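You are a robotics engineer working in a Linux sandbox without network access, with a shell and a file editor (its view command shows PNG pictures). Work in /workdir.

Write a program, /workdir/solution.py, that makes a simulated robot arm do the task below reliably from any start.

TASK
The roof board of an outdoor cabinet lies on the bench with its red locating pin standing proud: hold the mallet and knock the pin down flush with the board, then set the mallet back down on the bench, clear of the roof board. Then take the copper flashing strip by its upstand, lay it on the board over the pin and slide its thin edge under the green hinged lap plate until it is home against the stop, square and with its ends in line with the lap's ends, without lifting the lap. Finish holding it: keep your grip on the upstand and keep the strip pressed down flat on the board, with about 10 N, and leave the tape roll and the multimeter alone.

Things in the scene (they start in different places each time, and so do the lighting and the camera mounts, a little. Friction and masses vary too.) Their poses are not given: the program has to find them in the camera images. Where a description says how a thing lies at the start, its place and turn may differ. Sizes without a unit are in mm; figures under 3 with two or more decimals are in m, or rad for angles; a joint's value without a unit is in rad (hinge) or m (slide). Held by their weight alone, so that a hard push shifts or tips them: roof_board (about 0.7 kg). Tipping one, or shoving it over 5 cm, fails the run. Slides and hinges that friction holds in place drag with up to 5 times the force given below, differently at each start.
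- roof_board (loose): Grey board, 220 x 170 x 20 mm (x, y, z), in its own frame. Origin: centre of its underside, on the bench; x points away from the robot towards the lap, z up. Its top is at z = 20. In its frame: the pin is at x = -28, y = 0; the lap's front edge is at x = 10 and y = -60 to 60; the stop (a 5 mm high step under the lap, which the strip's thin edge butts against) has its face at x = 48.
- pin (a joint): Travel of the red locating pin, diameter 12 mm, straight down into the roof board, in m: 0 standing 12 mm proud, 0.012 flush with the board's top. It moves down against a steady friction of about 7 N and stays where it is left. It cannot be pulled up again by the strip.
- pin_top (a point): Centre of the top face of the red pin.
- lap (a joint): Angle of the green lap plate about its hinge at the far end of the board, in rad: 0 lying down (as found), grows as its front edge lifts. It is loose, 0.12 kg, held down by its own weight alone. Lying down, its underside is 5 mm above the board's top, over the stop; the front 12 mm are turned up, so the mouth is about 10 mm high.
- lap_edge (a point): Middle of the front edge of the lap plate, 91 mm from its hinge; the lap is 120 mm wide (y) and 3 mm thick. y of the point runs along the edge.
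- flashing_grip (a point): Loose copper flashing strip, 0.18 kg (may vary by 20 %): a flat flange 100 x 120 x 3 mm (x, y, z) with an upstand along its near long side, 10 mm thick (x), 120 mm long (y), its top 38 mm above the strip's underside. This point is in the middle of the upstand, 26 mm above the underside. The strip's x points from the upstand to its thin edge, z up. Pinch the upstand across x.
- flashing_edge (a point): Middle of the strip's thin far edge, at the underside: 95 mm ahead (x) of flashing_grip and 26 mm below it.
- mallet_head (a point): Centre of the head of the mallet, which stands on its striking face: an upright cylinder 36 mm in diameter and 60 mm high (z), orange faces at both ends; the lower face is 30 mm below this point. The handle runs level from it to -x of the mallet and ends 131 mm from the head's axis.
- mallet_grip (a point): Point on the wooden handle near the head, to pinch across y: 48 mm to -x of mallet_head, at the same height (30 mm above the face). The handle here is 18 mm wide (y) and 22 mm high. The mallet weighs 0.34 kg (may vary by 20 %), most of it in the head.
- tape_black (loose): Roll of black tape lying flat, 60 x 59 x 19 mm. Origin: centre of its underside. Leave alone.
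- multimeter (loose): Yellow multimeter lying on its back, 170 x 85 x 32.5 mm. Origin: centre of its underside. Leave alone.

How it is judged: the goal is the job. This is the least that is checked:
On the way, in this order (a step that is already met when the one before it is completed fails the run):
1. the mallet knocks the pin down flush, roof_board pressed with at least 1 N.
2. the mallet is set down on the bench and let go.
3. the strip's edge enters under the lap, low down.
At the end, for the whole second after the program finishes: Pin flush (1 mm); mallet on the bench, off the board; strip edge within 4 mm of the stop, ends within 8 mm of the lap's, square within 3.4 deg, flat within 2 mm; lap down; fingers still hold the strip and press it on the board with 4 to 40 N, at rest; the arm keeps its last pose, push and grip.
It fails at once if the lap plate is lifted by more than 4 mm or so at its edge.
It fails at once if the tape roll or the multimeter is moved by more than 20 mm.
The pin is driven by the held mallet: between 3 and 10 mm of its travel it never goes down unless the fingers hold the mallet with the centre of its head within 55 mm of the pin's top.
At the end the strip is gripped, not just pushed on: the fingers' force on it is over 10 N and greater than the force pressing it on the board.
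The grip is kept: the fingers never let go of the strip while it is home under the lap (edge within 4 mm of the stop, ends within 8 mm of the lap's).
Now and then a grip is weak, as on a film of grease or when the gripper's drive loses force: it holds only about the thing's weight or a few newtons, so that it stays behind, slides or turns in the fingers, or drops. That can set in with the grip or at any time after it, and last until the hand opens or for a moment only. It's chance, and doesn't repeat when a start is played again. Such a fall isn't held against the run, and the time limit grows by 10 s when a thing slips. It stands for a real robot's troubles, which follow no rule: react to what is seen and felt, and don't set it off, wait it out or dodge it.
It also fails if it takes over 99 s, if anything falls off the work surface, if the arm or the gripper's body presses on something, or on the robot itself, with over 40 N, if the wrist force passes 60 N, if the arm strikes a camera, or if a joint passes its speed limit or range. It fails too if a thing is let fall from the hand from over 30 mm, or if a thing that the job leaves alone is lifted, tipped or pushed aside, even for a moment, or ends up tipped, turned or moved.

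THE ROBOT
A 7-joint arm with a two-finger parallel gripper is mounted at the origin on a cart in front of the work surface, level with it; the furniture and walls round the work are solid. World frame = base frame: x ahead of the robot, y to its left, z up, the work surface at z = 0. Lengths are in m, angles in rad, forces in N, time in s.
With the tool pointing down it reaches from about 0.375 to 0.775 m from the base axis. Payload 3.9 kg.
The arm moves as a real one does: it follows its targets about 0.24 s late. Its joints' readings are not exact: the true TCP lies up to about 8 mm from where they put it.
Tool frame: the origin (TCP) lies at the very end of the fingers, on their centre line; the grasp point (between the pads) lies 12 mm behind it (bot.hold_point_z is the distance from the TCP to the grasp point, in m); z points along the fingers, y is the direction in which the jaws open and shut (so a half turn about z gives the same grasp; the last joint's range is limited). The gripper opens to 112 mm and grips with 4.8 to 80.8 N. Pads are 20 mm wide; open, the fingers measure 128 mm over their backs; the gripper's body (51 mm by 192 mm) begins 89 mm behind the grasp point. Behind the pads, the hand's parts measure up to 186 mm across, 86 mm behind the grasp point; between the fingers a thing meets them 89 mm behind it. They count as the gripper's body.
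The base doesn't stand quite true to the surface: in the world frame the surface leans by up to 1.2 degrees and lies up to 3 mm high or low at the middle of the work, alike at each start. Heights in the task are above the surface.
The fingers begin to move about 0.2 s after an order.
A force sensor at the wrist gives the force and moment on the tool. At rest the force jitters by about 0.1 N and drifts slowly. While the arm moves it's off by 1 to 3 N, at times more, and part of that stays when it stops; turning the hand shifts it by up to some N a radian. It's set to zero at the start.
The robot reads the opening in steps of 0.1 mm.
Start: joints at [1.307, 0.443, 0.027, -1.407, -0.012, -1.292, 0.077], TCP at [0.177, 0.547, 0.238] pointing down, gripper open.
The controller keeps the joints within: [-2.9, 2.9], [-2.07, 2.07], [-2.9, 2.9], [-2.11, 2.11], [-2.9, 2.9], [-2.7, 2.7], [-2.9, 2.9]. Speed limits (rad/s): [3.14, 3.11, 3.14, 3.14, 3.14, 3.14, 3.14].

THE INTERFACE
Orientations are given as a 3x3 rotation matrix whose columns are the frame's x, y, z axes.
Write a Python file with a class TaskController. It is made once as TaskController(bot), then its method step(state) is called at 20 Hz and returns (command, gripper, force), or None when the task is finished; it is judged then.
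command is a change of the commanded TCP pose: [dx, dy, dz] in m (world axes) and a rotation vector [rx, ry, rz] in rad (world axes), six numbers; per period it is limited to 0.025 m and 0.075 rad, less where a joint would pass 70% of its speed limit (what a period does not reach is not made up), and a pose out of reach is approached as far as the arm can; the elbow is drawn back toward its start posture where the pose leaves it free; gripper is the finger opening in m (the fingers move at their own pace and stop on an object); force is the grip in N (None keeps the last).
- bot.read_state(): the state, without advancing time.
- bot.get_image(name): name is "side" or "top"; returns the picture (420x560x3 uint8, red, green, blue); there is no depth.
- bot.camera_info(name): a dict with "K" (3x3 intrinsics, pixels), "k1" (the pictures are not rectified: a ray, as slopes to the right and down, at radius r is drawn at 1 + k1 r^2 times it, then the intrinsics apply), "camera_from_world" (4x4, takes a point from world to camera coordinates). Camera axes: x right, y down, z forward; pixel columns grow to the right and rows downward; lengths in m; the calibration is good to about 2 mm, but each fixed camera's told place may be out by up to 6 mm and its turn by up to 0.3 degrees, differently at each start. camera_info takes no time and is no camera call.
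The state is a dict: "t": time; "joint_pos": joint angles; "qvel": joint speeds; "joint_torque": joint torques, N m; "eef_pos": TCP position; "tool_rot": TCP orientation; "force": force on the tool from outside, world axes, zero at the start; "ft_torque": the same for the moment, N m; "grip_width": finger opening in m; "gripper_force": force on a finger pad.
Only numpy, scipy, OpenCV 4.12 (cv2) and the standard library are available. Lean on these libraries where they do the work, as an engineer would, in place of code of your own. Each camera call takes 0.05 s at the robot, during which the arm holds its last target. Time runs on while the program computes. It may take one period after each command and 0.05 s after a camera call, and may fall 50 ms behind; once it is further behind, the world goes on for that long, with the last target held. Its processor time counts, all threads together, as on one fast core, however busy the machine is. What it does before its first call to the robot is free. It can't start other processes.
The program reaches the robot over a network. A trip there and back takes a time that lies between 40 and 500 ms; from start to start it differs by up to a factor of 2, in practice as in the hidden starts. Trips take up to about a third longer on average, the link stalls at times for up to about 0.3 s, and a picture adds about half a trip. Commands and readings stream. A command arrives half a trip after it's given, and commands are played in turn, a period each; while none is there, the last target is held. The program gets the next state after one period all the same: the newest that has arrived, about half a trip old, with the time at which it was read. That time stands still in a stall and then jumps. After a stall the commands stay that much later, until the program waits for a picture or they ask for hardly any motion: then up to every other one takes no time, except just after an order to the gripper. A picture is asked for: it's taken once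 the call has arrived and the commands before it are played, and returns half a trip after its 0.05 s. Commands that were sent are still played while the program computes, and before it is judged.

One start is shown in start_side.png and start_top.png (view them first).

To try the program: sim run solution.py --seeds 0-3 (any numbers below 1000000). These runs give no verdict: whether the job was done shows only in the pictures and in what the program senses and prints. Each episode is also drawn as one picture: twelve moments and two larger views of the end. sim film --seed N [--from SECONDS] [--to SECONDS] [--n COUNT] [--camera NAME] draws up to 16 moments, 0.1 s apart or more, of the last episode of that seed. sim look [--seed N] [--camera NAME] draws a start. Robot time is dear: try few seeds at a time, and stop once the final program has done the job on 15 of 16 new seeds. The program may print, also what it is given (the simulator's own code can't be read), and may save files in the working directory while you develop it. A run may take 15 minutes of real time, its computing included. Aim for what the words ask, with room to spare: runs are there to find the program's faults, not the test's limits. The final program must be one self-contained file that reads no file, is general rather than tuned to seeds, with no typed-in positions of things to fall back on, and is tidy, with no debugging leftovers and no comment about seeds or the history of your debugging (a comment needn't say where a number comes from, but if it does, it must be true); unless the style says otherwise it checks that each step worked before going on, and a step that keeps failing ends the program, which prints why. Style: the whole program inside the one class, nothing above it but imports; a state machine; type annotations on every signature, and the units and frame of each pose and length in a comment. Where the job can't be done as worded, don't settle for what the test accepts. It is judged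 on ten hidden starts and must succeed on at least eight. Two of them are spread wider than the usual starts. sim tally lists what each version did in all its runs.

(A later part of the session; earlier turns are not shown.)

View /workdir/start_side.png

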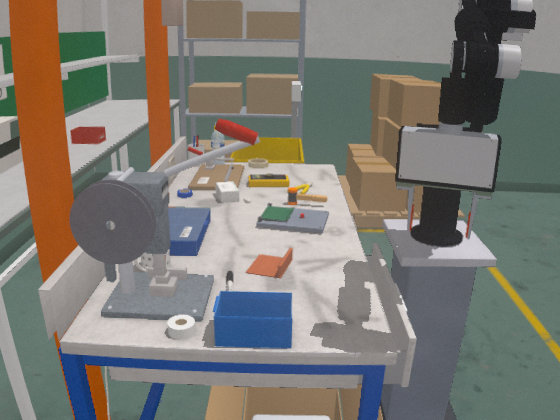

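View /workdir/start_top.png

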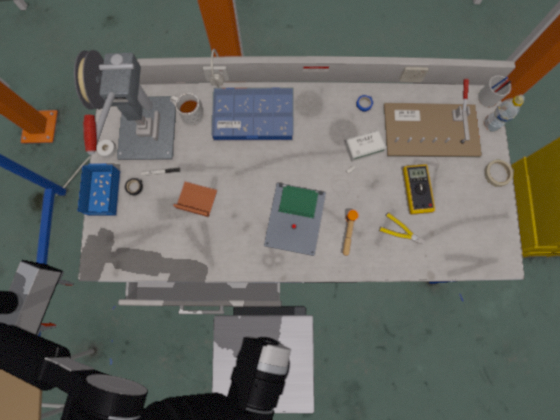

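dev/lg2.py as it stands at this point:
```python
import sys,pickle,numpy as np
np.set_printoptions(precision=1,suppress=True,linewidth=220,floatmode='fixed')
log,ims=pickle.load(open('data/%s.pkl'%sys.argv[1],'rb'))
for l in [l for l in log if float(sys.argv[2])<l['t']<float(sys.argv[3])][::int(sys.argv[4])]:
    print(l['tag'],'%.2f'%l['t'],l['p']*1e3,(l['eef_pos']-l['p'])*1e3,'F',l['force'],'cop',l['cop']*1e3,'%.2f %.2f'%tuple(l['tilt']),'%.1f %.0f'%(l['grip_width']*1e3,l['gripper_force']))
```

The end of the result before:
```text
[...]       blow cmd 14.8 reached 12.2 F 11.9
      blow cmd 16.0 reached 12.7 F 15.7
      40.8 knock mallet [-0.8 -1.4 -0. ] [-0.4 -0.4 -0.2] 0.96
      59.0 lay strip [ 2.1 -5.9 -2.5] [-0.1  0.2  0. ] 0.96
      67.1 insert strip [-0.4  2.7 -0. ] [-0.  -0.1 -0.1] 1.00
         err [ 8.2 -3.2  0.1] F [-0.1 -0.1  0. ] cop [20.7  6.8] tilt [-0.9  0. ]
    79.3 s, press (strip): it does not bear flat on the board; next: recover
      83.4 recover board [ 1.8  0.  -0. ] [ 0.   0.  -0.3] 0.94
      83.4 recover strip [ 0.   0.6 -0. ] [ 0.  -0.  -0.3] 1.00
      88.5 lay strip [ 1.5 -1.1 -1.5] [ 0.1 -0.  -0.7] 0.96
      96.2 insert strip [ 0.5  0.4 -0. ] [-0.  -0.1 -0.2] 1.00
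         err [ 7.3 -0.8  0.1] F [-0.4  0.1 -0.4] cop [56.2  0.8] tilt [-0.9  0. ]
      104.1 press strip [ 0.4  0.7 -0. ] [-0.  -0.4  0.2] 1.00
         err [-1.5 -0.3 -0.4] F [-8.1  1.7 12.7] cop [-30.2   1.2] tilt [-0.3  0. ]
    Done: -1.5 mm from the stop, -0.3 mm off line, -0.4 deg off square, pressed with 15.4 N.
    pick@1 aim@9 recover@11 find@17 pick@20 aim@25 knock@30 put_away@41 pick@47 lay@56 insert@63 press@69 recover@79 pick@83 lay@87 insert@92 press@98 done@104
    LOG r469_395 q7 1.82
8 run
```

```bash
cd /workdir; sim film --seed 0 --from 9.5 --to 43.4 --n 16 --camera side; sim film --seed 1 --from 7 --to 15.7 --n 8 --camera side; python3 dev/lg2.py r469_395 62 80 8; python3 dev/fits.py recover,find r469_395 r410_308 r508_188
```

```text
picture: /workdir/pics/part_1_0.png
picture: /workdir/pics/part_2_1.png
lay 62.02 [484.2  39.7  36.5] [0.1 0.3 2.6] F [0.4 0.1 0.1] cop [-14.9 -11.3] -0.92 0.00 9.7 55
lay 62.43 [484.2  39.7  35.4] [0.2 0.3 2.6] F [ 0.2  0.1 -0.0] cop [-15.3   1.7] -0.92 0.00 9.7 55
lay 62.86 [484.2  39.7  36.4] [0.4 0.3 0.5] F [-0.9  0.0  5.0] cop [-31.7  11.8] -0.92 0.00 9.7 55
insert 63.27 [490.5  39.0  36.7] [-5.8  1.0 -0.3] F [-1.7  0.1  7.2] cop [-30.1  10.7] -0.92 0.00 9.7 55
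insert 63.62 [497.6  38.2  37.0] [-12.7   1.3  -1.1] F [-2.1  0.5  7.2] cop [-23.5   4.3] -0.92 0.00 9.7 55
insert 64.07 [504.8  37.4  37.2] [-11.6   1.3  -0.6] F [0.0 0.1 0.9] cop [-2.2 -4.2] -0.92 0.00 9.7 55
insert 64.43 [511.9  36.6  36.9] [-11.3   1.6   0.6] F [ 0.1  0.5 -0.7] cop [  1.7 -11.8] -0.92 0.00 9.7 55
insert 64.84 [519.1  35.9  36.7] [-11.0   1.5   1.0] F [ 0.2 -0.0 -0.6] cop [6.9 6.4] -0.92 0.00 9.7 55
insert 65.24 [526.2  35.1  36.4] [-11.0   1.5   1.0] F [-0.7  0.0 -0.1] cop [13.1 20.6] -0.92 0.00 9.7 55
insert 65.67 [528.0  34.9  36.2] [-5.2  0.9  1.0] F [-0.0  0.0  0.1] cop [-5.7 29.7] -0.92 0.00 9.7 55
insert 66.08 [528.0  34.9  36.1] [-0.4  0.3  0.8] F [-0.5 -0.3 -0.0] cop [19.3 12.3] -0.92 0.00 9.7 55
insert 67.42 [529.9  34.1  36.0] [-1.7  1.1  0.8] F [0.1 0.1 0.7] cop [11.4  9.3] -0.83 0.01 9.7 55
insert 67.81 [532.0  33.2  35.8] [-2.9  1.7  1.0] F [ 0.0 -0.0  1.0] cop [-10.9  13.4] -0.83 0.01 9.7 55
insert 68.20 [534.2  32.3  35.7] [-3.0  1.7  0.9] F [-0.4  0.3  1.5] cop [11.7  4.2] -0.83 0.01 9.7 55
insert 68.57 [536.4  31.4  35.6] [-3.5  1.9  0.8] F [-0.7 -0.1  2.5] cop [29.6 19.7] -0.83 0.01 9.7 55
insert 68.98 [537.7  30.8  35.6] [-2.6  1.5  0.7] F [-0.7  0.2  3.2] cop [-0.4 -0.0] -0.83 0.01 9.7 55
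press 69.40 [537.7  30.8  35.5] [-0.6  0.6  0.8] F [-1.2  0.1  4.0] cop [-27.8   8.3] -0.83 0.01 9.7 55
press 69.81 [537.7  30.8  35.1] [-0.5  0.3  1.0] F [-3.3  0.3  4.8] cop [-19.2  11.5] -0.83 0.01 9.7 55
press 70.14 [537.7  30.8  34.8] [-0.5  0.2  1.2] F [-4.1 -0.1  5.6] cop [-16.7  10.4] -0.83 0.01 9.7 55
press 70.62 [537.7  30.8  34.6] [-0.5  0.2  1.1] F [-5.2 -0.2  6.5] cop [-13.9   8.3] -0.75 0.01 9.7 55
press 70.97 [537.7  30.8  34.4] [-0.4  0.1  1.3] F [-5.6 -0.0  6.9] cop [-13.6   5.9] -0.63 0.01 9.7 55
press 71.39 [537.6  30.8  34.2] [-0.3  0.1  1.5] F [-7.4 -0.0  6.7] cop [-20.4   0.4] -0.52 0.01 9.7 55
press 71.82 [537.6  30.8  34.0] [1.1 0.2 1.7] F [-6.9  0.0  5.6] cop [-18.4   0.5] -0.46 0.01 9.7 55
press 72.22 [537.6  30.8  33.7] [1.2 0.2 1.5] F [-6.9  0.5  6.5] cop [-18.4  10.3] -0.40 0.01 9.7 55
press 72.62 [537.6  30.8  33.5] [1.3 0.2 1.4] F [-7.0  0.6  6.9] cop [-16.5  13.6] -0.30 0.01 9.7 55
press 72.99 [537.5  30.8  33.3] [1.3 0.2 1.1] F [-6.4  0.8  7.2] cop [-28.1   7.7] -0.19 0.01 9.7 55
press 73.39 [537.5  30.8  33.1] [ 1.3 -0.1  0.8] F [-6.7  1.0  6.8] cop [-26.3   5.6] -0.07 0.01 9.7 55
press 73.80 [537.5  30.8  32.9] [ 1.3 -0.2  0.5] F [-5.9  1.0  6.7] cop [-40.3  -0.4] 0.04 0.01 9.7 55
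press 74.20 [537.5  30.8  31.8] [ 1.3 -0.3  1.1] F [-5.4  1.0  6.9] cop [-50.2   2.2] 0.04 0.01 9.7 55
press 74.62 [537.5  30.8  31.2] [ 1.4 -0.3  1.2] F [-5.6  0.6  6.9] cop [-60.9   5.1] 0.04 0.01 9.7 55
press 74.97 [537.5  30.8  30.9] [ 1.4 -0.3  1.3] F [-5.8  0.9  6.9] cop [-68.9   1.3] 0.04 0.01 9.7 55
press 75.39 [537.5  30.8  30.7] [ 1.4 -0.3  1.4] F [-6.4  0.7  6.9] cop [-63.8   6.5] 0.04 0.01 9.7 55
press 75.80 [537.5  30.8  30.5] [ 1.4 -0.3  1.6] F [-6.3  0.7  7.0] cop [-70.2   3.1] 0.04 0.01 9.7 55
press 76.22 [537.5  30.8  30.3] [ 1.4 -0.3  1.7] F [-6.7  0.8  6.9] cop [-67.3   4.0] 0.04 0.01 9.7 55
press 76.59 [537.5  30.8  30.2] [ 1.4 -0.3  1.8] F [-6.7  0.7  7.1] cop [-71.9   5.6] 0.04 0.01 9.7 55
press 77.02 [537.5  30.8  30.0] [ 1.4 -0.3  1.9] F [-6.5  0.7  6.9] cop [-75.9   5.6] 0.04 0.01 9.7 55
press 77.37 [537.5  30.8  29.9] [ 1.4 -0.3  2.0] F [-6.9  0.7  7.1] cop [-67.9   6.2] 0.04 0.01 9.7 55
press 77.80 [537.5  30.8  29.7] [ 1.4 -0.3  2.2] F [-7.0  0.8  7.2] cop [-73.4   2.6] 0.04 0.01 9.7 55
press 78.22 [537.5  30.8  29.6] [ 1.4 -0.3  2.3] F [-7.1  0.7  7.0] cop [-73.4   7.2] 0.04 0.01 9.7 55
press 78.62 [537.5  30.8  29.4] [ 1.4 -0.3  2.4] F [-7.2  0.7  7.1] cop [-71.4   8.1] 0.04 0.01 9.7 55
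press 79.00 [537.5  30.8  29.3] [ 1.4 -0.3  2.5] F [-7.4  0.6  6.7] cop [-71.6   6.9] 0.04 0.01 9.7 55
recover 79.42 [536.8  30.9  32.3] [ 2.1 -0.4 -1.1] F [-6.8  0.5  6.8] cop [-68.2   4.0] 0.04 0.01 9.7 55
recover 79.82 [521.3  32.8  32.3] [17.5 -2.3 -1.2] F [-6.4  0.7  6.5] cop [-69.0   3.7] 0.04 0.01 9.7 55
```

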